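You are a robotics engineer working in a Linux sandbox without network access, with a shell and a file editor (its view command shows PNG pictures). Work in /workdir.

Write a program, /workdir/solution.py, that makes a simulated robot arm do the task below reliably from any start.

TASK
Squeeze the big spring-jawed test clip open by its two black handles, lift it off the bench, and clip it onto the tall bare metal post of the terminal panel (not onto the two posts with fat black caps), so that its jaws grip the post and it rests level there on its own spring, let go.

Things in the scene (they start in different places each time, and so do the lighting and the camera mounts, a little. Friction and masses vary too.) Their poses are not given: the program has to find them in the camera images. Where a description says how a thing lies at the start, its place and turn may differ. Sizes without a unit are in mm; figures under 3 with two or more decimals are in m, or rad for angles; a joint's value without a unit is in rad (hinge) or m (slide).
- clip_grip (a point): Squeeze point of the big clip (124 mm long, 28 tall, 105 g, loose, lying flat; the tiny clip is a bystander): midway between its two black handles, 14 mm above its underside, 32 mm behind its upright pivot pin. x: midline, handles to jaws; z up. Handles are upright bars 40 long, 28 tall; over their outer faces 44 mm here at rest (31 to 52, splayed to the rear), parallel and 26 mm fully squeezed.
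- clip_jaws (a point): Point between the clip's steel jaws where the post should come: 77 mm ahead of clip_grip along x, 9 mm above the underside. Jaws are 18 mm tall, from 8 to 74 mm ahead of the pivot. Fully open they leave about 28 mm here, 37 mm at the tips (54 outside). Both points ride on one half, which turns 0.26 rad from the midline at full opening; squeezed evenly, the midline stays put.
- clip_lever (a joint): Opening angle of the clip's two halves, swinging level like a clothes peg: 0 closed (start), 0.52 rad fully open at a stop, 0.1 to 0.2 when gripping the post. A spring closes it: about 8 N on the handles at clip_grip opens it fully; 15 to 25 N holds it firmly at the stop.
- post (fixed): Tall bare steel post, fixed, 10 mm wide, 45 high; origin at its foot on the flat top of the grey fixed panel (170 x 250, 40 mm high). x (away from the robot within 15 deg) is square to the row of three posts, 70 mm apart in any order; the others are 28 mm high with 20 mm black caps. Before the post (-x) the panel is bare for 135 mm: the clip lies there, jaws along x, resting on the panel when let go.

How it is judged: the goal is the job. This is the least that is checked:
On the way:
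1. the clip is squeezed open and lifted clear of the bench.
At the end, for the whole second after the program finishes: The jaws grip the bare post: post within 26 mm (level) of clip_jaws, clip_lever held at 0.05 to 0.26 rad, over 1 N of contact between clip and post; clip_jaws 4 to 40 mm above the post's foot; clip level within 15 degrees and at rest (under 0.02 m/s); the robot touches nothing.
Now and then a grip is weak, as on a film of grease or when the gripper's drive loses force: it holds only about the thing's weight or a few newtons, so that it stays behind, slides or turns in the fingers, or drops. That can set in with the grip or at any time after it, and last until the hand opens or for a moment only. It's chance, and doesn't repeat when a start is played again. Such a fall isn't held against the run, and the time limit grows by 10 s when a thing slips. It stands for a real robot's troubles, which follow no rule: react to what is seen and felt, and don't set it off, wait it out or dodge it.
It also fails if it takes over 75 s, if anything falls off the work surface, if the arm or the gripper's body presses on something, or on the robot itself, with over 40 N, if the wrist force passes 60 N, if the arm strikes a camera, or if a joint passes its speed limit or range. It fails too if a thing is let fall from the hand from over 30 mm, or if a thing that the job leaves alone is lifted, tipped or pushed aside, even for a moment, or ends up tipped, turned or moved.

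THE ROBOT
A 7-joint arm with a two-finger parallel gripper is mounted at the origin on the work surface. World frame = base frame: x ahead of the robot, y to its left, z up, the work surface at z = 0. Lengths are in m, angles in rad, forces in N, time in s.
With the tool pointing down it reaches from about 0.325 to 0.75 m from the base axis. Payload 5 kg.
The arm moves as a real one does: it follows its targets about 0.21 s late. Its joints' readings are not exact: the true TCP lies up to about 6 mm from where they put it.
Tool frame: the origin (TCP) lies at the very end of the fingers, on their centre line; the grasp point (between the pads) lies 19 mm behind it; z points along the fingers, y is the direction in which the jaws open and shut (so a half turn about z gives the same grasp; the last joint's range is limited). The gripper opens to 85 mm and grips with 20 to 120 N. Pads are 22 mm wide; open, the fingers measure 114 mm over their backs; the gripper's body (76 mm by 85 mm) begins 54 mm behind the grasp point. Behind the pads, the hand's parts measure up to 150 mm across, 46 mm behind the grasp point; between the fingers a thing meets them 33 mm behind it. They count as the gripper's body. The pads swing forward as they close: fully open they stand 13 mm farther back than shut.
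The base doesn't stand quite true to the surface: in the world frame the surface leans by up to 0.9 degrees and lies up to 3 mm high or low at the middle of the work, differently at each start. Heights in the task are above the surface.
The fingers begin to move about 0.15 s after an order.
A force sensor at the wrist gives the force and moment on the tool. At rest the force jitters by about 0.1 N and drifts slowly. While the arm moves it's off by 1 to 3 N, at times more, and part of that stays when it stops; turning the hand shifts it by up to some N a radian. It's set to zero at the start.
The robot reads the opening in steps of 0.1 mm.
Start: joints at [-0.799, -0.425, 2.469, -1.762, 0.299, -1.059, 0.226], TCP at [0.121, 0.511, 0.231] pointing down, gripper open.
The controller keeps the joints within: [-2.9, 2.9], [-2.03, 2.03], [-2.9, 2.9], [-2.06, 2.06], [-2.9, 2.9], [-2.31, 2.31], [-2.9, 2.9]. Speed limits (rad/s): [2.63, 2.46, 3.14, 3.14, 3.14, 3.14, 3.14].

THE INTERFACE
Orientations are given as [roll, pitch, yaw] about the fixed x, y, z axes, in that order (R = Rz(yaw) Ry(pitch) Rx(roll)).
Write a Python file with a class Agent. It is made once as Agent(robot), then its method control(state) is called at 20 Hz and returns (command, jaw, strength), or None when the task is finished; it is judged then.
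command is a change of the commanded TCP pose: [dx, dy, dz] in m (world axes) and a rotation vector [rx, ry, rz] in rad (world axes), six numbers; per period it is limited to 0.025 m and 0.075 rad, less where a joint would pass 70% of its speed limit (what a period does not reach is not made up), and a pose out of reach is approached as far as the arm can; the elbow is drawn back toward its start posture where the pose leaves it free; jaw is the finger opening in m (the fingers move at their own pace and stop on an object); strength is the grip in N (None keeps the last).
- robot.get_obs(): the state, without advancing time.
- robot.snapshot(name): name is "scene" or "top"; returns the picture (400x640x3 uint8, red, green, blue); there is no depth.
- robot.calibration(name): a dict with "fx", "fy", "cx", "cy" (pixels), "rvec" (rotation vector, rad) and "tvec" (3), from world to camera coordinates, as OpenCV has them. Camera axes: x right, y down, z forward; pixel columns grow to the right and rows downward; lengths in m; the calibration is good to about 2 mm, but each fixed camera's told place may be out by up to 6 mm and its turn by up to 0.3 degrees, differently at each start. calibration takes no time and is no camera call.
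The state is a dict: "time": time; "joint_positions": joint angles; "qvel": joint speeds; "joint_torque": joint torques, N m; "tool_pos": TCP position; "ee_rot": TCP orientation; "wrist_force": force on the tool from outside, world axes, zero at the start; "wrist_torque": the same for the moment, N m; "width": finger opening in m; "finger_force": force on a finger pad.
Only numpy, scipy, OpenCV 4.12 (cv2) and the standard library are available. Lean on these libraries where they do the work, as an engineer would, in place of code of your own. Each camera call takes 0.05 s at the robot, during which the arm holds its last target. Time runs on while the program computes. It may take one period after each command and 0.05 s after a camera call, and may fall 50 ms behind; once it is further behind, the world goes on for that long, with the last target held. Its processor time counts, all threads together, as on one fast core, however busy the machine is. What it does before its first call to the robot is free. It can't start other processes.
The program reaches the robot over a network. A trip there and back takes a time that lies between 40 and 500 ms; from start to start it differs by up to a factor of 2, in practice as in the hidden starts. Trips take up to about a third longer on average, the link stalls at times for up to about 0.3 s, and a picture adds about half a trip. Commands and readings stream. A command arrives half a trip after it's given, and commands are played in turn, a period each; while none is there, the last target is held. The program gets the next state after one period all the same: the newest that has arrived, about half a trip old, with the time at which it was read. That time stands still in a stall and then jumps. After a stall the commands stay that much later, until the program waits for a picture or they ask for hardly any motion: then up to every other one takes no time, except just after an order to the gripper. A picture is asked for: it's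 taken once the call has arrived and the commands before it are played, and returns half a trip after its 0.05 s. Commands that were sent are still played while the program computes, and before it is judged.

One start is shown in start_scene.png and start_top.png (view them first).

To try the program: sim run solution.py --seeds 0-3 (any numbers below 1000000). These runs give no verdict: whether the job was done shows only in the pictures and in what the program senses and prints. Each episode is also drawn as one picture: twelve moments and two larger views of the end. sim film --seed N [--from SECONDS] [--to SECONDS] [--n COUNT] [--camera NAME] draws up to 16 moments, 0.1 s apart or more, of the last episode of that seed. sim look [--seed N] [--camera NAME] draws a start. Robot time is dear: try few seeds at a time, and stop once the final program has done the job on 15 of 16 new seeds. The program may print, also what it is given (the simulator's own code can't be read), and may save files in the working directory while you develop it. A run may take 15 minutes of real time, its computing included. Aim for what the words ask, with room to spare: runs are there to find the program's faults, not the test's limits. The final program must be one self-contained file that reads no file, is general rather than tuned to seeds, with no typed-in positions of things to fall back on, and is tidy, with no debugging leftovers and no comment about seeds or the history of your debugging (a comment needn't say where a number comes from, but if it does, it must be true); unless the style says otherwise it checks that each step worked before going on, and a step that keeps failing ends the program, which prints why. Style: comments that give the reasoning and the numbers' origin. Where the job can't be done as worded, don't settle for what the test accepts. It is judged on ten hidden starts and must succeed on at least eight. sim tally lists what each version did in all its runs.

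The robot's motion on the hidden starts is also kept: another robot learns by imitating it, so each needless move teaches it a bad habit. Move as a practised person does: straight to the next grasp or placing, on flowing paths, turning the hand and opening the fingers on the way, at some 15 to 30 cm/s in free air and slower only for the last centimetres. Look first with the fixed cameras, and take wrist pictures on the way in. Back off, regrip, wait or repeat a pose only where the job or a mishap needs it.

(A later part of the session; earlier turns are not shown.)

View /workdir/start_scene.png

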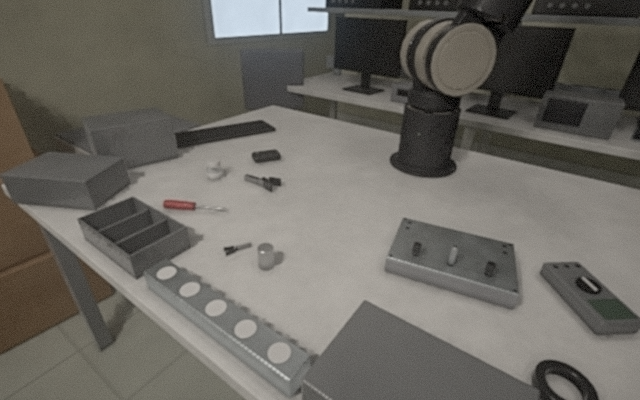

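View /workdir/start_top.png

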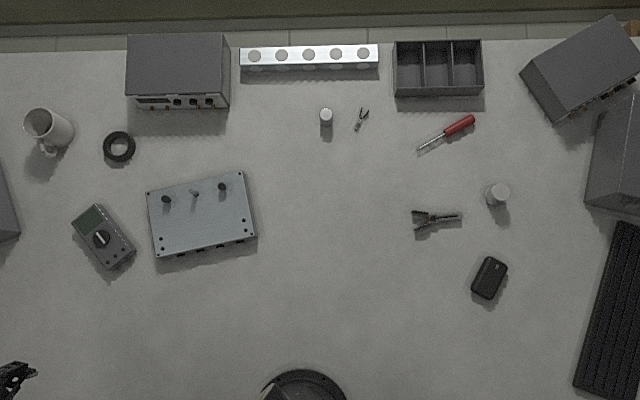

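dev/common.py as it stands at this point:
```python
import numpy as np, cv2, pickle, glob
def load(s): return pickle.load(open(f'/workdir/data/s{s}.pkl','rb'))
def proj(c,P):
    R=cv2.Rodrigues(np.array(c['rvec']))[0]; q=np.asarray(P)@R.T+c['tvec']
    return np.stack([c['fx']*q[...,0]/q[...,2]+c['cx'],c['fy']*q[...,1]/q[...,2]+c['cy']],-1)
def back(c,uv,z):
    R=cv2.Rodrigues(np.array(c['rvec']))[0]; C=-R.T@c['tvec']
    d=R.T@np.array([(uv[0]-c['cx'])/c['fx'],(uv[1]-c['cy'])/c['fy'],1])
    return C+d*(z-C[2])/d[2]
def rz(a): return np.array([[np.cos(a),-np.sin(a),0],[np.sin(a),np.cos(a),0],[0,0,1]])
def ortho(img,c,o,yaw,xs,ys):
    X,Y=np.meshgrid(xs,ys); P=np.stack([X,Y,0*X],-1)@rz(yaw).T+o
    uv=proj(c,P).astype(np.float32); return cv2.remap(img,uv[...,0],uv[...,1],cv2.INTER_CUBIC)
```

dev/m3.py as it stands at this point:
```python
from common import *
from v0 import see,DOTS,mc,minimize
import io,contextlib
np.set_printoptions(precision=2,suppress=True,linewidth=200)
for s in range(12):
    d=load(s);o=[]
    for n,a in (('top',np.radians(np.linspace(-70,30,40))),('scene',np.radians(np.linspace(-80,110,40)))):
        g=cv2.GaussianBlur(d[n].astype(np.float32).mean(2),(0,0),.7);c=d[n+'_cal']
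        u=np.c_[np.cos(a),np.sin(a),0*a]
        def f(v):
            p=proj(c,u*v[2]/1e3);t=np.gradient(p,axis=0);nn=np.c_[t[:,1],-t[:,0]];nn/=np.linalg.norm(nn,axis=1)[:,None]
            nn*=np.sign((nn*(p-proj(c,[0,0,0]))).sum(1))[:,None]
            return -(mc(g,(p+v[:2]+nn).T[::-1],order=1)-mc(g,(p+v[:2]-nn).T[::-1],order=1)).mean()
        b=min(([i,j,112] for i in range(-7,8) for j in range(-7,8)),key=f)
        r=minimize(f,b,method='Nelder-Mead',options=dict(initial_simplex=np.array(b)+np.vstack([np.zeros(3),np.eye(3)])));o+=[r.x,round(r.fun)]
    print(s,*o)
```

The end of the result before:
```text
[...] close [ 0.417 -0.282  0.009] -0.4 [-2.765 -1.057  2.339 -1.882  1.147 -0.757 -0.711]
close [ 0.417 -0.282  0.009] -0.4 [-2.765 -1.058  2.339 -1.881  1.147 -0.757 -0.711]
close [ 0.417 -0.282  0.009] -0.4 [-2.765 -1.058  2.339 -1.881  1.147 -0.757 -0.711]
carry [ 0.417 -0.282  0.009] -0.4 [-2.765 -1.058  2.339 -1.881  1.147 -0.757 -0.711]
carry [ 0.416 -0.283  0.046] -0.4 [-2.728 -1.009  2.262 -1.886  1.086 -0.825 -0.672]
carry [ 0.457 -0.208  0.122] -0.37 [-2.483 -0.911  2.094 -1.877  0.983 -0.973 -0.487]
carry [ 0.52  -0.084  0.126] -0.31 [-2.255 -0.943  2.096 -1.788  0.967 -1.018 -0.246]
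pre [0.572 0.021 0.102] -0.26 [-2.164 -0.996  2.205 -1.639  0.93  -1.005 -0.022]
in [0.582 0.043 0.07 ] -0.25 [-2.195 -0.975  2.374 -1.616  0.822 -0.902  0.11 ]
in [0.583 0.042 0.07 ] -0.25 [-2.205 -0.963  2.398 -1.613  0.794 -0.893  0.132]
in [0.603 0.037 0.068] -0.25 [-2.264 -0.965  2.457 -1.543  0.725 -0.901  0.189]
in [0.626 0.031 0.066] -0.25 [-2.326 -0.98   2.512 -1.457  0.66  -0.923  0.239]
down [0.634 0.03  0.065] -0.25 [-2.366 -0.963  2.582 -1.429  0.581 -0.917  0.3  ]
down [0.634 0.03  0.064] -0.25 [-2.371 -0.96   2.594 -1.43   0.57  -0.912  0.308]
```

```bash
cd /workdir/dev; cat > arm.py <<'E'
from common import *
from scipy.spatial.transform import Rotation as Rot
AX=np.array([[0,0,1],[0,1,0],[0,0,1],[0,-1,0],[0,0,1],[0,-1,0],[0,0,1.]])
OFF=np.array([[0,0,.362],[0,.111,0],[0,0,.422],[0,-.096,0],[0,0,.34],[0,-.069,0],[0,0,.372]])
LIM=np.array([2.9,2.03,2.9,2.06,2.9,2.31,2.9]);Q0=np.array([-0.799,-0.425,2.469,-1.762,0.299,-1.059,0.226])
def fk(q):
    R=np.eye(3);p=np.zeros(3);o=[];a=[]
    for i in range(7):
        o.append(p);a.append(R@AX[i]);R=R@cv2.Rodrigues(AX[i]*q[i])[0];p=p+R@OFF[i]
    a=np.array(a);return p,R@rz(np.pi),np.vstack([np.cross(a,p-np.array(o)).T,a.T])
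if __name__=='__main__':
    np.set_printoptions(precision=3,suppress=True,linewidth=200)
    for f in sorted(glob.glob('../data/v0_*')):
        L=pickle.load(open(f,'rb'))['log']
        for i in range(0,len(L)-8,8):
            s,t=L[i][0],L[i+8][0];q=(s['joint_positions']+t['joint_positions'])/2
            p,R,J=fk(q);n=np.linalg.svd(J)[2][-1];n*=np.sign(n[2])
            print(L[i][3],'%.2f'%s['time'],q,'null vel %.3f err %.3f  v %.3f'%(n@(t['joint_positions']-s['joint_positions'])/(t['time']-s['time']+1e-9),n@(Q0-q),np.linalg.norm(t['tool_pos']-s['tool_pos'])/.4))
    print(fk(s['joint_positions'])[0],s['tool_pos'],n)
E
python3 arm.py | head -75
```

```text
reach 0.00 [-0.799 -0.425  2.469 -1.762  0.299 -1.059  0.226] null vel -0.000 err -0.000  v 0.000
reach 1.32 [-0.81  -0.403  2.46  -1.797  0.289 -1.044  0.208] null vel -0.003 err 0.000  v 0.100
reach 1.73 [-0.863 -0.327  2.424 -1.904  0.252 -1.     0.141] null vel -0.008 err 0.003  v 0.262
reach 2.13 [-0.945 -0.27   2.311 -2.017  0.256 -0.951 -0.043] null vel -0.624 err 0.119  v 0.258
reach 2.52 [-1.092 -0.347  2.152 -2.058  0.377 -0.925 -0.386] null vel -1.104 err 0.454  v 0.292
reach 2.94 [-1.349 -0.435  2.112 -2.058  0.476 -0.906 -0.704] null vel -0.296 err 0.739  v 0.280
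reach 3.34 [-1.643 -0.448  2.199 -2.045  0.475 -0.879 -0.879] null vel -0.007 err 0.760  v 0.235
reach 3.68 [-1.976 -0.48   2.324 -1.997  0.463 -0.854 -1.044] null vel 0.007 err 0.663  v 0.306
reach 4.14 [-2.33  -0.561  2.455 -1.91   0.47  -0.83  -1.227] null vel 0.010 err 0.553  v 0.267
reach 4.53 [-2.599 -0.703  2.595 -1.831  0.51  -0.746 -1.364] null vel 0.009 err 0.525  v 0.239
reach 5.80 [-2.703 -0.793  2.675 -1.804  0.54  -0.674 -1.416] null vel 0.002 err 0.550  v 0.001
reach 6.19 [-2.711 -0.806  2.686 -1.804  0.544 -0.659 -1.418] null vel 0.011 err 0.557  v 0.036
reach 6.59 [-2.729 -0.84   2.714 -1.802  0.556 -0.623 -1.426] null vel 0.004 err 0.579  v 0.059
close 6.99 [-2.741 -0.864  2.734 -1.799  0.565 -0.598 -1.432] null vel 0.002 err 0.597  v 0.007
close 7.38 [-2.742 -0.866  2.737 -1.799  0.566 -0.594 -1.432] null vel 0.001 err 0.598  v 0.001
close 7.81 [-2.743 -0.866  2.737 -1.799  0.566 -0.594 -1.432] null vel 0.000 err 0.598  v 0.001
close 8.20 [-2.743 -0.866  2.737 -1.799  0.566 -0.593 -1.432] null vel 0.001 err 0.598  v 0.000
close 8.59 [-2.743 -0.866  2.737 -1.799  0.566 -0.593 -1.431] null vel 0.001 err 0.597  v 0.000
carry 9.83 [-2.738 -0.855  2.728 -1.8    0.559 -0.608 -1.427] null vel 0.005 err 0.586  v 0.032
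carry 10.24 [-2.661 -0.766  2.648 -1.819  0.535 -0.69  -1.357] null vel 0.030 err 0.529  v 0.211
carry 10.62 [-2.423 -0.665  2.495 -1.887  0.561 -0.771 -1.12 ] null vel 0.011 err 0.554  v 0.271
carry 11.03 [-2.107 -0.671  2.342 -1.954  0.673 -0.803 -0.768] null vel 0.000 err 0.652  v 0.281
carry 11.44 [-1.849 -0.757  2.227 -1.943  0.808 -0.858 -0.404] null vel 0.001 err 0.683  v 0.274
carry 11.84 [-1.679 -0.884  2.176 -1.863  0.927 -0.919 -0.039] null vel 0.083 err 0.659  v 0.258
pre 12.23 [-1.617 -0.967  2.209 -1.798  0.981 -0.918  0.208] null vel 0.256 err 0.579  v 0.093
in 12.62 [-1.624 -0.963  2.278 -1.788  0.952 -0.872  0.303] null vel 0.098 err 0.449  v 0.006
in 13.84 [-1.643 -0.935  2.326 -1.784  0.9   -0.844  0.349] null vel 0.173 err 0.342  v 0.015
in 14.24 [-1.685 -0.922  2.371 -1.753  0.848 -0.835  0.386] null vel 0.223 err 0.252  v 0.047
in 14.64 [-1.744 -0.919  2.421 -1.703  0.786 -0.834  0.426] null vel 0.208 err 0.153  v 0.049
in 15.05 [-1.79  -0.914  2.466 -1.665  0.733 -0.834  0.462] null vel 0.181 err 0.062  v 0.020
in 15.43 [-1.814 -0.899  2.506 -1.656  0.686 -0.824  0.5  ] null vel 0.066 err -0.029  v 0.002
down 16.69 [-1.826 -0.885  2.538 -1.658  0.652 -0.81   0.529] null vel 0.099 err -0.102  v 0.006
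down 17.07 [-1.837 -0.878  2.563 -1.661  0.629 -0.797  0.549] null vel 0.118 err -0.153  v 0.008
down 17.47 [-1.848 -0.872  2.589 -1.663  0.605 -0.783  0.57 ] null vel 0.103 err -0.206  v 0.008
down 17.88 [-1.859 -0.867  2.612 -1.665  0.585 -0.772  0.589] null vel 0.081 err -0.251  v 0.005
touch 18.29 [-1.867 -0.863  2.628 -1.666  0.569 -0.764  0.602] null vel 0.062 err -0.285  v 0.002
touch 18.68 [-1.874 -0.857  2.643 -1.667  0.552 -0.759  0.618] null vel 0.043 err -0.320  v 0.000
open 19.51 [-1.878 -0.853  2.654 -1.669  0.54  -0.755  0.628] null vel 0.010 err -0.344  v 0.003
open 19.91 [-1.88  -0.853  2.659 -1.67   0.536 -0.753  0.632] null vel 0.030 err -0.354  v 0.004
open 20.32 [-1.883 -0.851  2.666 -1.671  0.529 -0.752  0.638] null vel 0.029 err -0.368  v 0.001
up 20.73 [-1.885 -0.847  2.67  -1.671  0.522 -0.751  0.644] null vel 0.028 err -0.381  v 0.003
up 21.08 [-1.843 -0.778  2.632 -1.693  0.493 -0.801  0.673] null vel 0.033 err -0.405  v 0.166
reach 0.00 [-0.799 -0.425  2.47  -1.762  0.299 -1.059  0.226] null vel -0.000 err -0.000  v 0.000
reach 1.33 [-0.803 -0.411  2.453 -1.791  0.296 -1.047  0.234] null vel -0.001 err -0.000  v 0.081
reach 1.74 [-0.822 -0.357  2.387 -1.885  0.284 -1.009  0.263] null vel 0.003 err -0.003  v 0.219
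reach 2.12 [-0.866 -0.323  2.223 -2.002  0.326 -0.963  0.221] null vel -0.544 err 0.069  v 0.273
reach 2.53 [-1.008 -0.458  2.005 -2.056  0.525 -0.966 -0.015] null vel -1.442 err 0.385  v 0.285
reach 2.93 [-1.276 -0.676  1.854 -2.058  0.775 -1.028 -0.315] null vel -1.036 err 0.860  v 0.284
reach 3.34 [-1.572 -0.807  1.8   -2.058  0.92  -1.079 -0.504] null vel -0.536 err 1.153  v 0.266
reach 3.73 [-1.863 -0.848  1.826 -2.053  0.968 -1.074 -0.589] null vel -0.068 err 1.249  v 0.284
reach 4.14 [-2.165 -0.854  1.908 -2.021  0.975 -1.035 -0.623] null vel 0.005 err 1.223  v 0.276
reach 4.54 [-2.472 -0.901  2.03  -1.947  1.004 -0.982 -0.646] null vel 0.018 err 1.117  v 0.270
reach 4.94 [-2.673 -0.976  2.174 -1.894  1.062 -0.895 -0.669] null vel 0.028 err 0.958  v 0.145
reach 6.36 [-2.722 -1.01   2.246 -1.887  1.094 -0.838 -0.682] null vel 0.016 err 0.878  v 0.003
reach 6.74 [-2.734 -1.021  2.275 -1.886  1.106 -0.814 -0.687] null vel 0.037 err 0.848  v 0.053
close 7.17 [-2.755 -1.045  2.319 -1.884  1.132 -0.776 -0.702] null vel 0.002 err 0.810  v 0.043
close 7.57 [-2.764 -1.057  2.338 -1.882  1.146 -0.759 -0.71 ] null vel 0.001 err 0.796  v 0.003
close 7.97 [-2.765 -1.057  2.339 -1.881  1.147 -0.757 -0.711] null vel -0.001 err 0.794  v 0.001
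close 8.36 [-2.765 -1.058  2.339 -1.881  1.147 -0.757 -0.711] null vel -0.000 err 0.795  v 0.000
close 8.76 [-2.765 -1.058  2.339 -1.881  1.147 -0.757 -0.711] null vel -0.000 err 0.795  v 0.000
carry 10.16 [-2.765 -1.058  2.339 -1.881  1.147 -0.757 -0.711] null vel -0.000 err 0.795  v 0.000
carry 10.57 [-2.746 -1.033  2.301 -1.884  1.117 -0.791 -0.692] null vel 0.004 err 0.823  v 0.091
carry 10.98 [-2.647 -0.961  2.189 -1.885  1.038 -0.888 -0.61 ] null vel 0.058 err 0.902  v 0.209
carry 11.33 [-2.451 -0.92   2.098 -1.86   0.984 -0.977 -0.45 ] null vel 0.093 err 0.941  v 0.300
carry 11.78 [-2.269 -0.942  2.104 -1.785  0.965 -1.013 -0.251] null vel 0.243 err 0.864  v 0.268
carry 12.18 [-2.184 -0.987  2.19  -1.674  0.936 -0.999 -0.068] null vel 0.311 err 0.701  v 0.232
pre 12.59 [-2.179 -0.997  2.313 -1.616  0.872 -0.94   0.062] null vel 0.145 err 0.474  v 0.039
in 13.98 [-2.197 -0.971  2.382 -1.616  0.813 -0.899  0.117] null vel 0.073 err 0.326  v 0.002
in 14.39 [-2.217 -0.964  2.41  -1.599  0.781 -0.894  0.143] null vel 0.197 err 0.263  v 0.029
in 14.75 [-2.261 -0.965  2.455 -1.545  0.728 -0.901  0.186] null vel 0.194 err 0.166  v 0.050
in 15.18 [-2.312 -0.977  2.5   -1.476  0.674 -0.918  0.229] null vel 0.172 err 0.071  v 0.042
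in 15.56 [-2.351 -0.973  2.551 -1.437  0.616 -0.922  0.273] null vel 0.078 err -0.045  v 0.013
down 17.00 [-2.367 -0.963  2.584 -1.429  0.579 -0.916  0.301] null vel 0.020 err -0.125  v 0.001
down 17.38 [-2.373 -0.959  2.598 -1.431  0.566 -0.91   0.311] null vel 0.091 err -0.156  v 0.007
down 17.81 [-2.382 -0.955  2.621 -1.433  0.546 -0.899  0.326] null vel 0.080 err -0.203  v 0.008
```

```bash
cd /workdir/dev; cat > vis.py <<'E'
"""Squeeze the big test clip open and clip it onto the bare post of the terminal panel.

Plan: look with both fixed cameras, grip the handles from above, carry the open clip
over the post, look once more to line it up, lower it round the post until the panel
is felt, let go and check.  After a mishap the clip is found anew and picked up again.
"""
import itertools

import cv2
import numpy as np
from scipy.ndimage import convolve1d
from scipy.optimize import least_squares, minimize
from scipy.spatial.transform import Rotation

cv2.setNumThreads(1)  # all threads' time counts, so more of them gain nothing

MM = 1e-3
DT = 0.05  # control period
UP = np.array([0.0, 0.0, 1.0])

# ---- The things.  Sizes are the task's unless said to be measured. ----

# Clip frame: origin on the underside below clip_grip, x towards the jaws.
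PIVOT = 32 * MM
JAWS = 77 * MM
LEVER_OPEN = 0.52
LEVER_ON_POST = 0.15
SQUEEZED = 26 * MM

# Panel frame: origin at the foot of the middle post.
PANEL_HEIGHT = 40 * MM
POSTS = MM * np.array([[0, -70, 0], [0, 0, 0], [0, 70, 0]])
# Four corner screws and four sockets, measured on rectified top pictures.
DOTS = MM * np.array([[x, side * y, 0] for side in (1, -1)
                      for x, y in ((27, 116.5), (-127, 116.5), (-115, 104), (-90, 104))])
CAP_MIDDLE = 18 * MM  # height of the middle of a cap's dark patch, measured in the pictures

# The robot's round foot, measured in the pictures: a landmark at the world's origin.
FOOT_RADIUS = 116 * MM
FOOT_HEIGHT = 2 * MM
FOOT_ARC = {"top": (-70, 30), "scene": (-80, 110)}  # degrees of its rim each camera sees


def turn(yaw):
    """Rotation matrix about the vertical."""
    c, s = np.cos(yaw), np.sin(yaw)
    return np.array([[c, -s, 0.0], [s, c, 0.0], [0.0, 0.0, 1.0]])


def wrap(angle):
    return (angle + np.pi) % (2 * np.pi) - np.pi


def place(points, pose):
    """World coordinates of points given in the frame of a pose [x, y, z, yaw]."""
    return np.asarray(points) @ turn(pose[3]).T + pose[:3]


def shifted(pose, x=0.0, y=0.0, z=0.0):
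    """The pose moved along its own axes."""
    return np.append(place([x, y, z], pose), pose[3])


# ---- Pictures ----

class Camera:
    """Pinhole camera; `error` is a shift and a small turn away from its told mounting."""

    def __init__(self, calibration, error=np.zeros(6)):
        told = cv2.Rodrigues(np.asarray(calibration["rvec"], float))[0]
        self.centre = -told.T @ np.asarray(calibration["tvec"], float) + error[:3]
        self.rotation = cv2.Rodrigues(error[3:])[0] @ told
        self.focal = np.array([calibration["fx"], calibration["fy"]])
        self.middle = np.array([calibration["cx"], calibration["cy"]])

    def pixels(self, points):
        local = (np.asarray(points) - self.centre) @ self.rotation.T
        return local[..., :2] / local[..., 2:] * self.focal + self.middle


def log_grey(picture):
    """Log brightness: differences in it are contrasts, whatever the lighting."""
    return np.log(cv2.cvtColor(picture, cv2.COLOR_RGB2GRAY).astype(np.float32) + 5)


def blur(image, sigma):
    return cv2.GaussianBlur(image, (0, 0), sigma)


def dark_detail(grey, fine=0.9, coarse=2.5):
    """How much darker small features are than their surroundings (scales in pixels)."""
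    return blur(grey, coarse) - blur(grey, fine)


def sample(image, pixels):
    """Interpolated image values at an array of pixel positions."""
    grid = np.asarray(pixels, np.float32)
    rows = grid.reshape(-1, grid.shape[-2], 2)
    return cv2.remap(image, rows, None, cv2.INTER_LINEAR).reshape(grid.shape[:-1])


def best_shift(image, pixels, weights, reach):
    """The shift, within `reach` pixels, at which a weighted pattern of pixels reads highest."""
    best = np.zeros(2)
    for steps in (np.arange(-reach, reach + 0.1, 0.5), np.arange(-0.5, 0.51, 0.1)):
        shifts = best + np.stack(np.meshgrid(steps, steps), -1).reshape(-1, 2)
        scores = sample(image, pixels + shifts[:, None]) @ weights
        best = shifts[scores.argmax()]
    return best, scores.max()


def search_bench(detail, camera, features, height, yaws):
    """Search the arm's reach for a flat-lying pattern of dark features.

    Each feature is a set of points.  Summing the square roots of their mean darkness
    prefers a place that shows all of them to one that shows a single strong one.
    Returns the pose and the darkness of each feature there.
    """
    step, rim = 2.5 * MM, 56  # about a pixel; the rim leaves room for the largest pattern
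    xs, ys = np.arange(0.12, 0.94, step), np.arange(-0.70, 0.60, step)
    x, y = np.meshgrid(xs, ys, indexing="ij")
    level = height + np.mean(np.vstack(features)[:, 2])
    plan = sample(detail, camera.pixels(np.dstack([x, y, np.full_like(x, level)])))
    nx, ny = len(xs) - 2 * rim, len(ys) - 2 * rim
    found = []
    for yaw in yaws:
        score = 0
        for points in features:
            cells = np.rint((points @ turn(yaw).T)[:, :2] / step).astype(int) + rim
            darkness = sum(plan[i:i + nx, j:j + ny] for i, j in cells) / len(cells)
            score = score + np.sqrt(np.maximum(darkness, 0))
        i, j = np.unravel_index(score.argmax(), score.shape)
        found.append((score[i, j], xs[i + rim], ys[j + rim], height, yaw))
    return np.array(max(found)[1:])


def polish(detail, camera, features, pose):
    """Refine x, y and yaw of a pattern; also returns each feature's darkness."""
    def at(change):
        return pose + np.insert(change, 2, 0)

    def darkness(change):
        return sample(detail, camera.pixels(place(features, at(change)))).mean(axis=1)

    simplex = np.vstack([np.zeros(3), np.diag([3 * MM, 3 * MM, 0.03])])
    change = minimize(lambda c: -darkness(c).sum(), np.zeros(3), method="Nelder-Mead",
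                      options={"initial_simplex": simplex, "xatol": 2e-4, "fatol": 1e-3}).x
    return at(change), darkness(change)


def cap_points(post):
    """Points that fill a 20 mm cap on that post, clear of its outline."""
    return post + MM * np.array(list(itertools.product((-5, 0, 5), (-5, 0, 5), (14, 19, 24))))


class Survey:
    """Joint least-squares estimate of everything that is told only roughly.

    The cameras' errors alone can misplace the post by more than the 9 mm of play it has
    between the jaws.  They show as soon as both cameras must agree on the panel, on the
    robot's foot and on the hand.
    """

    CAMERA = {"top": slice(0, 6), "scene": slice(6, 12)}
    SURFACE, PANEL, HAND = slice(12, 15), slice(15, 18), slice(18, 21)
    # Standard deviations: about half of the bounds the task gives; the panel is free.
    SPREAD = np.array(2 * (3 * [3.5 * MM] + 3 * [0.003]) + [2 * MM, 0.007, 0.007]
                      + 3 * [1.0] + 3 * [2.5 * MM])
    MIDDLE = np.array([0.55, 0.0])  # middle of the arm's reach, where the surface pivots

    def __init__(self, calibrations):
        self.calibrations = calibrations
        self.values = np.zeros(len(self.SPREAD))
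        self.sightings = {}  # label: (camera name, function giving points, pixels, deviation)

    def camera(self, name):
        return Camera(self.calibrations[name], self.values[self.CAMERA[name]])

    def bench_height(self, point):
        return self.values[self.SURFACE] @ np.append(1, point[:2] - self.MIDDLE)

    def on_panel(self, points):
        """World coordinates of points of the panel, which leans with the bench."""
        x, y, yaw = self.values[self.PANEL]
        world = place(points, [x, y, PANEL_HEIGHT, yaw])
        height, *lean = self.values[self.SURFACE]
        world[..., 2] += height + (world[..., :2] - self.MIDDLE) @ lean
        return world

    def solve(self):
        def residuals(scaled):
            self.values = scaled * self.SPREAD
            cameras = {name: self.camera(name) for name in self.CAMERA}
            misses = np.concatenate([((cameras[name].pixels(points()) - pixels) / deviation).ravel()
                                     for name, points, pixels, deviation in self.sightings.values()])
            # Misses of many deviations are false sightings and count less than their square.
            return np.append(misses / (1 + (misses / 3) ** 2) ** 0.25, scaled)

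        fit = least_squares(residuals, self.values / self.SPREAD, x_scale="jac", ftol=1e-4)
        self.values = fit.x * self.SPREAD

    def sight_foot(self, name, grey):
        """Find the dark foot's rim: bright one pixel outside it, dark one pixel inside."""
        camera = self.camera(name)
        angles = np.radians(np.linspace(*FOOT_ARC[name], 40))
        centre = FOOT_HEIGHT * UP
        rim = camera.pixels(centre + FOOT_RADIUS * np.c_[np.cos(angles), np.sin(angles), 0 * angles])
        outward = np.gradient(rim, axis=0) @ [[0, 1], [-1, 0]]
        outward /= np.linalg.norm(outward, axis=1, keepdims=True)
        shift, _ = best_shift(blur(np.exp(grey), 0.7), np.vstack([rim + outward, rim - outward]),
                              np.repeat([1.0, -1.0], len(rim)), 7)
        # Seen from the side, the rim's lower edge also depends on how high the bench lies.
        deviation = np.array([0.5, 0.5 if name == "top" else 1.0])
        self.sightings[name, "foot"] = (name, lambda: centre, camera.pixels(centre) + shift, deviation)

    def sight_panel(self, name, grey, caps):
        """Find the panel's dots and caps together, then each on its own."""
        camera = self.camera(name)
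        dots, blobs = dark_detail(grey), dark_detail(grey, 2.0, 5.0)
        marks = [(dots, dot, 0.3) for dot in DOTS] + [(blobs, cap + CAP_MIDDLE * UP, 0.7) for cap in caps]
        pixels = camera.pixels(self.on_panel(np.array([point for _, point, _ in marks])))
        shift, _ = best_shift(dots + blobs, pixels, np.ones(len(marks)), 12)
        for i, (image, point, deviation) in enumerate(marks):
            own, darkness = best_shift(image, pixels[i:i + 1] + shift, np.ones(1), 2)
            if darkness > 0.04 and np.abs(own).max() < 2:  # else lost in glare or hidden
                self.sightings[name, i] = (name, lambda p=point: self.on_panel(p),
                                           pixels[i] + shift + own, deviation)
E
cat > t1.py <<'E'
from vis import *
from common import load
import time
np.set_printoptions(precision=2,suppress=True,linewidth=200)
res={}
for s in range(12):
    d=load(s);t=time.process_time();S=Survey({n:d[n+'_cal'] for n in('top','scene')});G={n:log_grey(d[n]) for n in('top','scene')}
    det=dark_detail(G['top']);cam=S.camera('top')
    p=search_bench(det,cam,DOTS[:,None],.04,np.arange(-.32,.33,.02));p,dk=polish(det,cam,DOTS[:,None],p)
    S.values[S.PANEL]=p[[0,1,3]]
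    bg=cv2.medianBlur(np.exp(G['top']).astype(np.uint8),21)
    c=[1-(np.exp(sample(G['top'],u))/sample(bg,u)).mean() for u in [cam.pixels(S.on_panel(cap_points(q))) for q in POSTS]]
    b=np.argmin(c);caps=np.delete(POSTS,b,0)
    for n in G: S.sight_foot(n,G[n]);S.sight_panel(n,G[n],caps)
    S.solve();t=time.process_time()-t
    v=S.values;print(s,np.array(c),'dk %.2f'%dk.min(),len(S.sightings),'cams',(v/S.SPREAD)[:15],'moved',(v[S.PANEL]-p[[0,1,3]])*1e3,'%.2f'%t)
    for k,(n,f,u,dv) in S.sightings.items(): res.setdefault(k,[]).append(S.camera(n).pixels(f())-u)
for k in res: print(k,len(res[k]),np.mean(res[k],0),np.std(res[k],0))
E
python3 t1.py
```

```text
Traceback (most recent call last):
  File "/workdir/dev/t1.py", line 9, in <module>
    p=search_bench(det,cam,DOTS[:,None],.04,np.arange(-.32,.33,.02));p,dk=polish(det,cam,DOTS[:,None],p)
  File "/workdir/dev/vis.py", line 131, in search_bench
    score = score + np.sqrt(np.maximum(darkness, 0))
            ~~~~~~^~~~~~~~~~~~~~~~~~~~~~~~~~~~~~~~~~
ValueError: operands could not be broadcast together with shapes (216,408) (216,404)
```

```bash
cd /workdir/dev; python3 - <<'E'
s=open('vis.py').read()
s=s.replace("""    step, rim = 2.5 * MM, 56  # about a pixel; the rim leaves room for the largest pattern
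    xs, ys = np.arange(0.12, 0.94, step), np.arange(-0.70, 0.60, step)
""","""    step = 2.5 * MM  # about a pixel
    margin = np.linalg.norm(np.vstack(features), axis=1).max() + step
    rim = int(margin / step)
    xs, ys = np.arange(0.25 - margin, 0.8 + margin, step), np.arange(-0.55 - margin, 0.55 + margin, step)
""")
open('vis.py','w').write(s)
E
python3 t1.py
```

```text
0 [0.6  0.13 0.56] dk 0.42 19 cams [-0.66 -0.42 -0.57  0.99 -0.37  0.06  1.22  0.33 -0.85  1.01  0.4  -0.28  0.51  0.92  0.16] moved [-7.   -3.37  0.17] 0.17
1 [0.21 0.55 0.49] dk 0.40 15 cams [ 0.54 -1.25 -0.34 -0.41 -1.59 -0.51 -1.69  0.37  2.47 -1.55 -0.09  0.67 -1.82  0.84 -0.13] moved [ 4.1  -9.69 -2.68] 0.13
2 [0.2  0.67 0.69] dk 0.32 20 cams [-0.91 -0.   -0.39  1.08 -0.06  0.33  0.48 -0.22  0.47 -0.65  0.28 -0.23  0.34 -0.06  1.09] moved [-7.87 -0.91 -2.39] 0.14
3 [0.71 0.75 0.49] dk 0.21 20 cams [-0.38  0.47  0.57 -0.07  0.77  0.41  1.18  0.21  0.4  -1.09 -0.64  0.1  -0.05  1.34 -0.11] moved [-0.96  5.15 -0.08] 0.13
4 [0.63 0.26 0.64] dk 0.34 13 cams [ 0.47 -0.35  0.59 -0.41 -0.07  0.22 -0.77 -0.21  0.44  0.06  0.04 -0.41 -1.3   0.03 -0.26] moved [ 3.99 -1.02  1.58] 0.12
5 [0.6  0.59 0.22] dk 0.40 21 cams [-0.12 -0.27 -0.01  0.14  0.12  0.83 -0.01  0.14 -0.65 -0.26 -0.64 -0.69  0.27  1.17  0.69] moved [-1.94 -0.66  2.43] 0.14
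6 [0.48 0.47 0.19] dk 0.37 20 cams [ 0.37  0.42 -0.14 -0.18  0.3  -0.6  -0.86  0.32 -0.5   0.55 -0.09 -0.13  0.31 -0.75  0.29] moved [ 2.18  2.35 -1.35] 0.12
7 [0.7  0.39 0.73] dk 0.45 20 cams [ 0.02  0.42  0.13  0.09  0.16 -0.36  0.33 -0.11 -0.85 -0.16  0.49 -0.03  0.65  1.15  1.65] moved [-0.88  0.95 -5.06] 0.14
8 [0.72 0.23 0.63] dk 0.37 14 cams [ 0.16  0.12 -0.01  0.41 -0.05 -0.65 -1.9  -0.13  1.99 -1.65  0.21  0.07 -1.52  1.29  0.91] moved [-0.3   0.65  2.38] 0.15
9 [0.57 0.57 0.09] dk 0.45 21 cams [-1.17 -0.41  0.86  0.76 -0.2   0.72  1.21 -0.21  0.67 -0.03  0.22 -0.26 -1.06 -0.28 -0.24] moved [-5.79 -1.45  0.37] 0.14
10 [0.23 0.47 0.49] dk 0.30 19 cams [-0.18 -0.19  0.82 -0.11  0.14  0.78  0.68 -0.56 -0.05 -0.01  0.42 -0.67 -0.63 -0.25  0.62] moved [0.17 0.73 1.72] 0.13
11 [0.2  0.59 0.55] dk 0.34 19 cams [ 0.54 -0.01  0.34 -0.77  0.13 -0.78  0.36  1.01  0.91 -0.17 -0.14 -0.03 -0.73 -0.45  0.16] moved [ 5.18  0.69 -3.86] 0.13
('top', 'foot') 12 [-0.07  0.06] [0.15 0.2 ]
('top', 0) 12 [-0.08  0.08] [0.16 0.16]
('top', 1) 12 [-0.03 -0.  ] [0.14 0.22]
('top', 2) 12 [ 0.09 -0.06] [0.23 0.31]
('top', 3) 12 [-0.12 -0.07] [0.25 0.29]
('top', 4) 12 [0.05 0.04] [0.22 0.19]
('top', 5) 12 [ 0.12 -0.05] [0.31 0.25]
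('top', 6) 12 [ 0.02 -0.06] [0.19 0.28]
('top', 7) 12 [ 0.04 -0.  ] [0.25 0.3 ]
('top', 8) 12 [-0.08  0.15] [0.51 0.6 ]
('top', 9) 12 [-0.03  0.09] [0.46 0.72]
('scene', 'foot') 12 [-0.15  0.7 ] [0.26 1.62]
('scene', 0) 7 [-0.08  0.08] [0.18 0.1 ]
('scene', 1) 8 [-0.1   0.01] [0.38 0.42]
('scene', 2) 9 [-0.   0.1] [0.26 0.2 ]
('scene', 3) 9 [ 0.12 -0.05] [0.21 0.24]
('scene', 6) 10 [0.06 0.55] [0.58 0.87]
('scene', 7) 9 [ 0.06 -0.11] [0.26 0.27]
('scene', 8) 5 [0.03 0.17] [0.41 1.19]
('scene', 4) 10 [-0.04  0.04] [0.23 0.29]
('scene', 5) 7 [ 0.21 -1.32] [0.52 1.14]
('scene', 9) 3 [-0.04 -0.92] [0.36 1.  ]
```

```bash
cd /workdir/dev; cat >> t1.py <<'E'
E
sed -i 's/^res={}/res={};ims=[]/' t1.py; python3 - <<'E'
s=open('t1.py').read()
s=s.replace("for k in res:","""    u0,v0=S.camera('scene').pixels(S.on_panel([-.04,0,0])).astype(int);I=cv2.resize(d['scene'][v0-55:v0+55,u0-80:u0+80,::-1],None,fx=4,fy=4,interpolation=cv2.INTER_CUBIC)
    for k,(n,f,u,dv) in S.sightings.items():
        if n=='scene': cv2.circle(I,tuple(np.rint((u-[u0-80,v0-55]+.5)*4-.5).astype(int)),9,(0,0,255))
    ims.append(I)
cv2.imwrite('/tmp/z.png',np.vstack([np.hstack(ims[i:i+3]) for i in range(0,12,3)]))
for k in res:""")
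open('t1.py','w').write(s)
E
python3 t1.py >/dev/null
```

View /tmp/z.png

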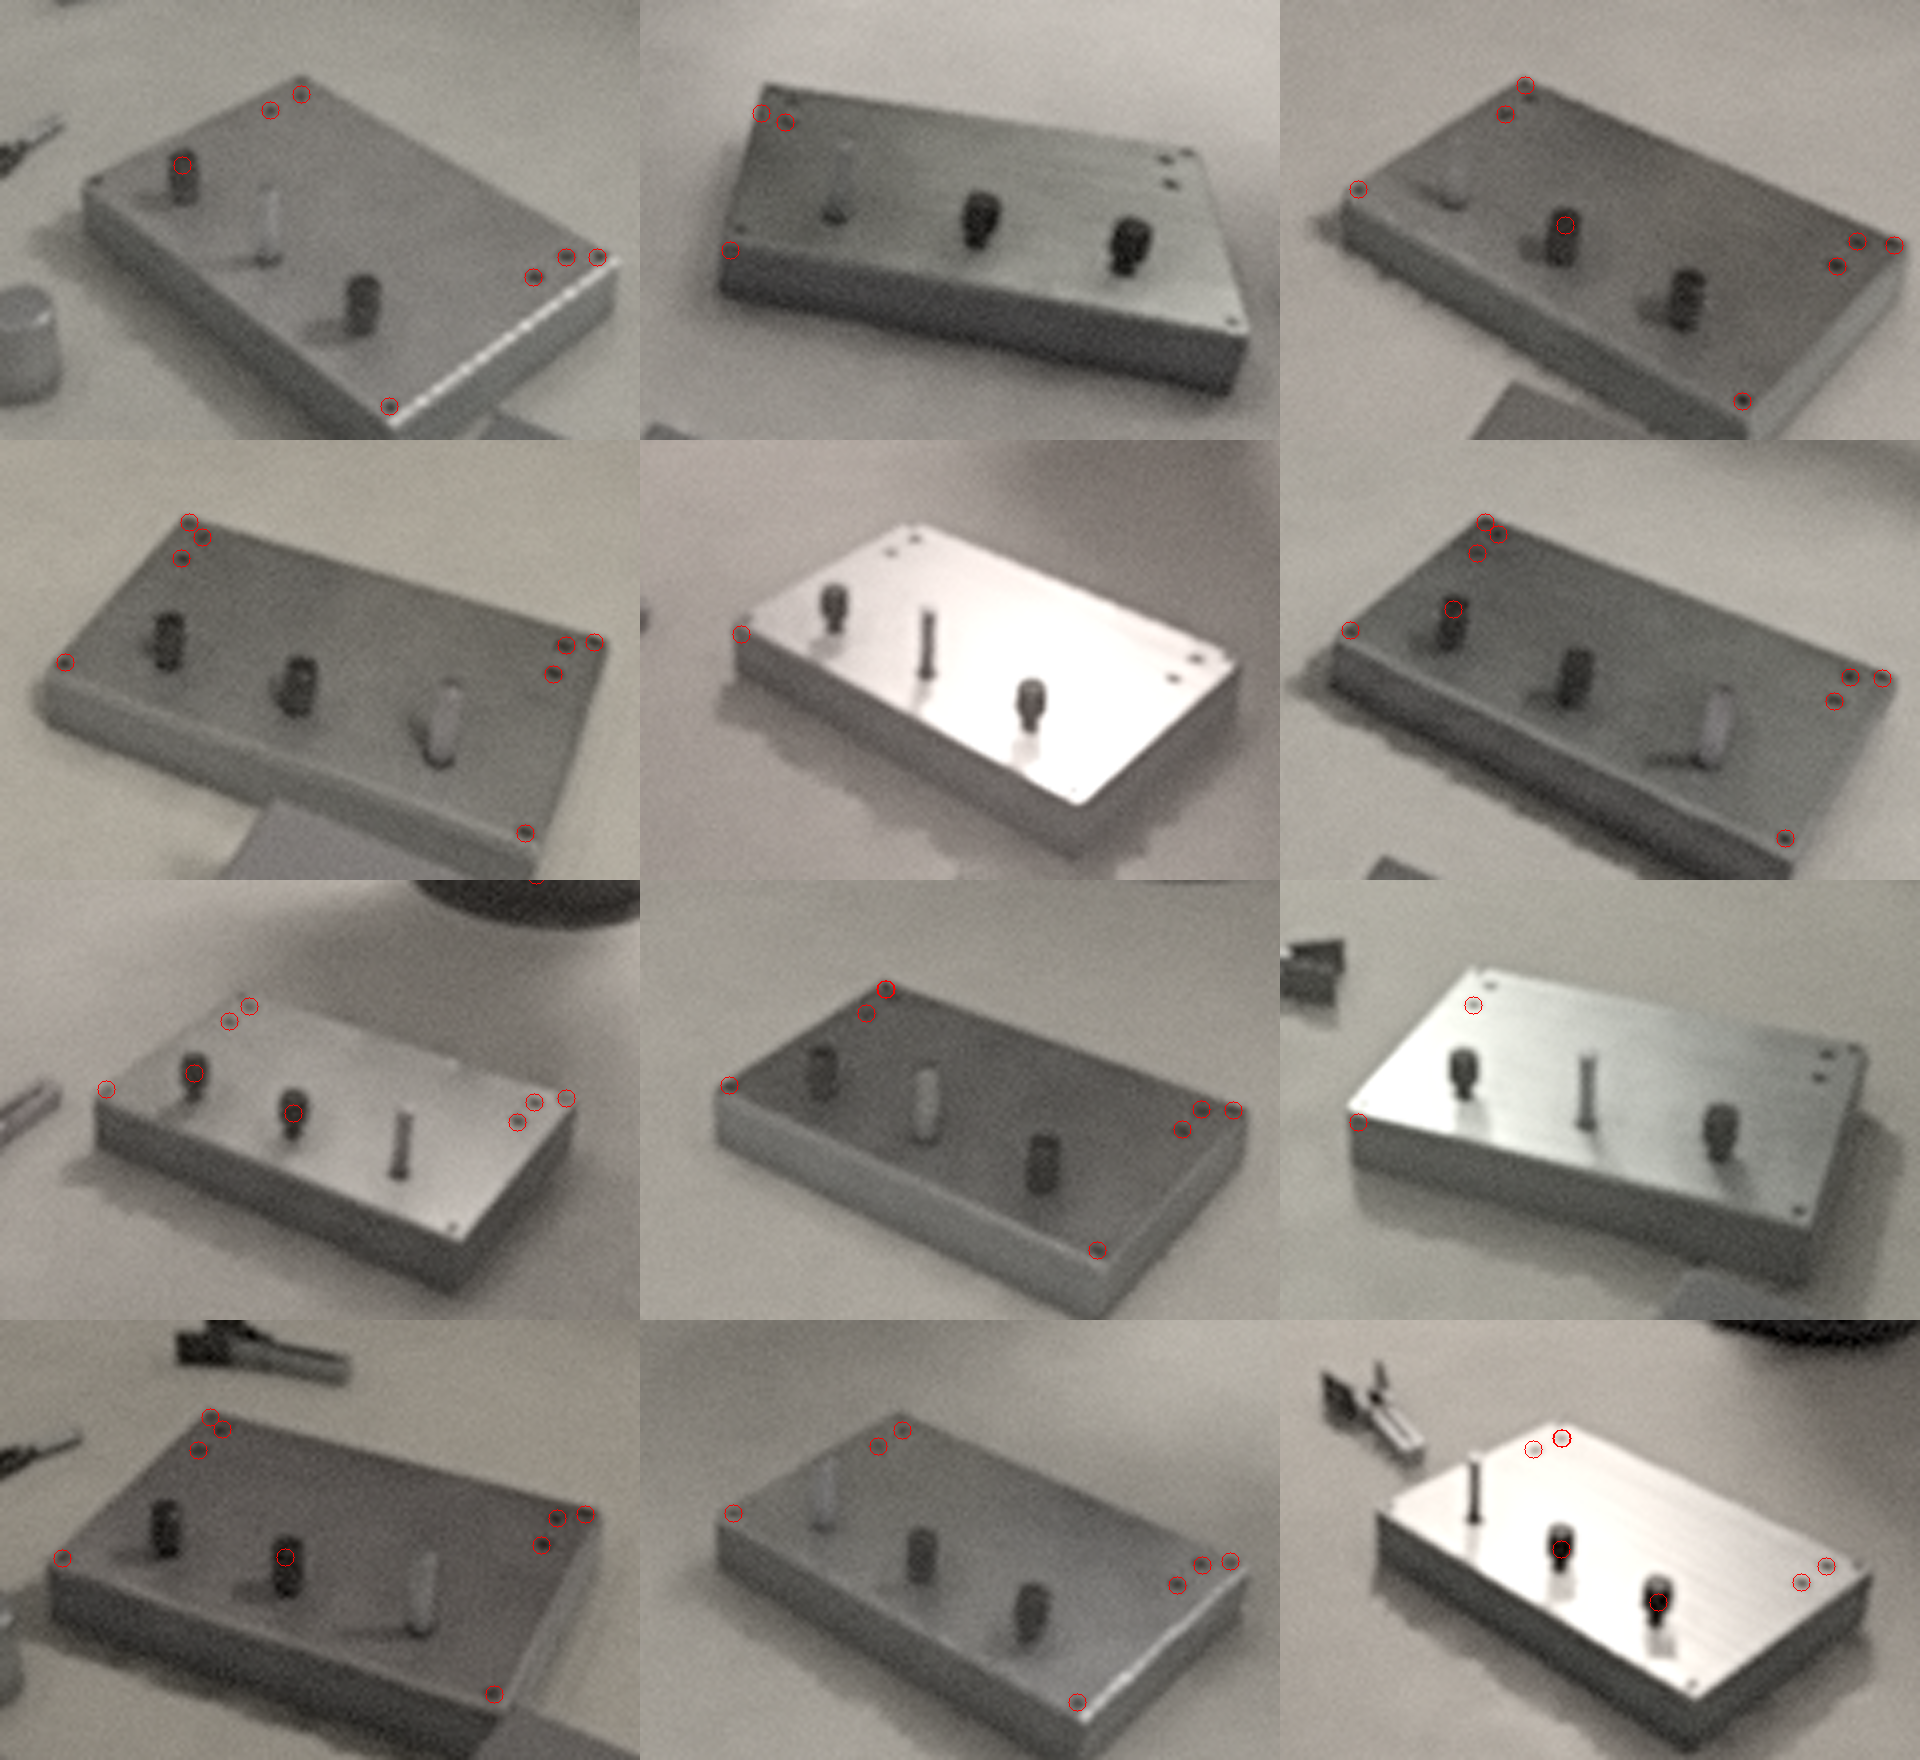

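```bash
cd /workdir/dev; python3 - <<'E'
s=open('vis.py').read()
s=s.replace('''CAP_MIDDLE = 18 * MM  # height of the middle of a cap's dark patch, measured in the pictures
''','')
s=s.replace('''# ---- Pictures ----
''','''def block(xs, ys, zs):
    """Corners of a box from its ranges in mm."""
    return MM * np.array(list(itertools.product(xs, ys, zs)), float)


def drum(radius, zs):
    """Rim points of an upright cylinder, from sizes in mm."""
    angles = np.linspace(0, 2 * np.pi, 16, endpoint=False)
    return MM * np.array([[radius * np.cos(a), radius * np.sin(a), z] for a in angles for z in zs])


CAPPED_POST = [drum(10, (11, 28)), drum(6, (0, 11))]  # the stem is measured in the pictures


# ---- Pictures ----
''')
s=s.replace('''def sample(image''','''def dark_spots(grey):
    """How much darker a pixel is than all of a ring round it, which ignores edges."""
    smooth = blur(grey, 0.7)
    ring = cv2.circle(np.zeros((7, 7), np.uint8), (3, 3), 3, 1)
    return np.maximum(cv2.erode(smooth, ring) - smooth, 0)


def sample(image''')
s=s.replace('''def search_bench(''','''def outline(camera, solids):
    """Pattern of the silhouette of convex solids: positive just inside, negative just outside.

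    The weights are scaled so that the pattern reads about the contrast across the outline.
    """
    fine = 4  # drawn finer than a pixel, so that edges fall between pixels
    corners = [camera.pixels(solid) for solid in solids]
    origin = np.floor(np.vstack(corners).min(axis=0)) - 6
    width, height = (np.vstack(corners).max(axis=0) - origin).astype(int) + 7
    canvas = np.zeros((height * fine, width * fine), np.uint8)
    for points in corners:
        hull = cv2.convexHull(np.rint((points - origin + 0.5) * fine - 0.5).astype(np.int32))
        cv2.fillConvexPoly(canvas, hull, 255)
    mask = cv2.resize(canvas, (width, height), interpolation=cv2.INTER_AREA).astype(np.float32)
    band = blur(mask, 0.7) - blur(mask, 1.6)
    rows, columns = np.nonzero(np.abs(band) > 5)
    weights = band[rows, columns] - band[rows, columns].mean()
    return np.c_[columns, rows] + origin, weights / np.maximum(weights, 0).sum()


def search_bench(''')
i=s.index('    def sight_panel')
s=s[:i]+'''    def sight_panel(self, name, grey, caps):
        """Find the panel's dots and caps together, then each on its own."""
        camera = self.camera(name)
        spots = dark_spots(grey)
        dots = camera.pixels(self.on_panel(DOTS))
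        outlines = [outline(camera, [self.on_panel(cap + solid) for solid in CAPPED_POST]) for cap in caps]
        shift, _ = best_shift(-grey, *map(np.concatenate, zip(*outlines)), 12)
        for i, (cap, (pixels, weights)) in enumerate(zip(caps, outlines)):
            own, _ = best_shift(-grey, pixels + shift, weights, 2)
            seen = camera.pixels(self.on_panel(cap)) + shift + own
            # Its shadow and its mirror image in the panel blur a cap's lower end.
            self.sightings[name, "cap", i] = (name, lambda p=cap: self.on_panel(p), seen, np.array([0.5, 1.0]))
        shift += best_shift(np.sqrt(spots), dots + shift, np.ones(len(dots)), 3)[0]
        for i, dot in enumerate(DOTS):
            pixel = dots[i:i + 1] + shift
            own, _ = best_shift(dark_detail(grey), pixel, np.ones(1), 1)
            if sample(spots, pixel + own)[0] > 0.04:  # else lost in glare or in the panel's edge
                self.sightings[name, "dot", i] = (name, lambda p=dot: self.on_panel(p), pixel[0] + own, 0.3)
'''
s=s.replace("        spots = dark_spots(grey)\n","        spots, detail = dark_spots(grey), dark_detail(grey)\n").replace("best_shift(dark_detail(grey), pixel","best_shift(detail, pixel")
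open('vis.py','w').write(s)
E
python3 t1.py
```

```text
0 [0.6  0.13 0.56] dk 0.42 20 cams [-0.65 -0.4  -0.52  0.99 -0.4   0.13  1.38  0.4  -0.68  1.15  0.39 -0.44  0.4   0.28  0.42] moved [-6.96 -3.29  0.95] 0.70
1 [0.21 0.55 0.49] dk 0.40 20 cams [ 0.36 -1.23  0.05 -0.51 -1.01  0.51 -0.14  0.26  1.13 -0.   -0.14 -0.4  -0.92 -1.57 -0.29] moved [ 2.53 -8.02  1.2 ] 0.58
2 [0.2  0.67 0.69] dk 0.32 19 cams [-0.93 -0.06 -0.5   1.11 -0.03  0.2   0.62 -0.09  0.73 -0.65  0.46 -0.44  0.19 -0.3   1.39] moved [-7.97 -1.06 -2.63] 0.51
3 [0.71 0.75 0.49] dk 0.21 20 cams [-0.38  0.42  0.37 -0.03  0.8   0.25  1.05  0.23  0.42 -1.04 -0.51  0.12  0.06  1.22 -0.19] moved [-1.17  4.99 -0.44] 0.58
4 [0.63 0.26 0.64] dk 0.34 17 cams [ 0.29 -0.19  0.87 -0.56  0.34  1.32  0.38 -0.42 -1.19  0.84 -0.33 -1.06 -0.2  -0.36  0.31] moved [3.04 1.15 6.41] 0.49
5 [0.6  0.59 0.22] dk 0.40 21 cams [-0.14 -0.25 -0.02  0.14  0.09  0.72 -0.08  0.13 -0.54 -0.16 -0.53 -0.7   0.22  0.64  0.78] moved [-1.99 -1.01  0.94] 0.68
6 [0.48 0.47 0.19] dk 0.37 18 cams [ 0.31  0.43 -0.33 -0.14  0.26 -0.52 -0.23  0.49 -0.09  0.6  -0.21 -0.08  0.07 -0.61 -0.06] moved [ 1.77  2.24 -0.91] 0.44
7 [0.7  0.39 0.73] dk 0.45 20 cams [-0.02  0.4   0.1   0.1   0.16 -0.49  0.54 -0.02 -0.67 -0.09  0.61 -0.03  0.54  0.93  1.56] moved [-0.99  0.95 -5.3 ] 0.67
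8 [0.72 0.23 0.63] dk 0.37 20 cams [-0.14  0.21 -0.22  0.39  0.09 -0.33 -0.24  0.04  1.   -0.39  0.06  0.26 -0.42 -0.01 -0.36] moved [-2.04  1.26  2.07] 0.54
9 [0.57 0.57 0.09] dk 0.45 21 cams [-1.2  -0.41  0.87  0.74 -0.2   0.75  1.35 -0.19  0.75  0.1   0.19 -0.22 -1.08 -0.68 -0.42] moved [-5.85 -1.47 -0.09] 0.60
10 [0.23 0.47 0.49] dk 0.30 21 cams [-0.19 -0.17  0.85 -0.14  0.14  0.83  0.65 -0.6  -0.05 -0.01  0.4  -0.7  -0.65 -0.42  0.67] moved [0.18 0.63 1.13] 0.48
11 [0.2  0.59 0.55] dk 0.34 18 cams [ 0.57  0.02  0.56 -0.83  0.13 -0.5   0.16  0.84  0.22 -0.3  -0.46  0.15 -0.29  0.34  0.01] moved [ 5.4   0.87 -2.66] 0.51
('top', 'foot') 12 [-0.03 -0.04] [0.17 0.08]
('top', 'cap', 0) 12 [-0.2  -0.53] [0.4  0.45]
('top', 'cap', 1) 12 [-0.29 -0.32] [0.41 0.43]
('top', 'dot', 0) 12 [-0.04  0.12] [0.15 0.18]
('top', 'dot', 1) 11 [-0.05  0.01] [0.14 0.24]
('top', 'dot', 2) 12 [ 0.07 -0.04] [0.22 0.31]
('top', 'dot', 3) 12 [-0.13 -0.05] [0.25 0.28]
('top', 'dot', 4) 12 [0.1  0.07] [0.22 0.21]
('top', 'dot', 5) 12 [ 0.14 -0.03] [0.3  0.24]
('top', 'dot', 6) 12 [ 0.04 -0.04] [0.19 0.28]
('top', 'dot', 7) 12 [0.06 0.01] [0.27 0.3 ]
('scene', 'foot') 12 [-0.05 -0.06] [0.18 0.62]
('scene', 'cap', 0) 12 [ 0.16 -0.55] [0.5  1.06]
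('scene', 'cap', 1) 12 [-0.14 -0.83] [0.42 1.1 ]
('scene', 'dot', 0) 8 [-0.08  0.15] [0.23 0.1 ]
('scene', 'dot', 1) 9 [-0.05  0.06] [0.28 0.36]
('scene', 'dot', 2) 12 [-0.01  0.13] [0.22 0.3 ]
('scene', 'dot', 3) 12 [ 0.15 -0.09] [0.22 0.16]
('scene', 'dot', 4) 8 [-0.13  0.02] [0.24 0.28]
('scene', 'dot', 7) 12 [ 0.14 -0.1 ] [0.26 0.21]
('scene', 'dot', 6) 7 [-0.14  0.14] [0.26 0.21]
```

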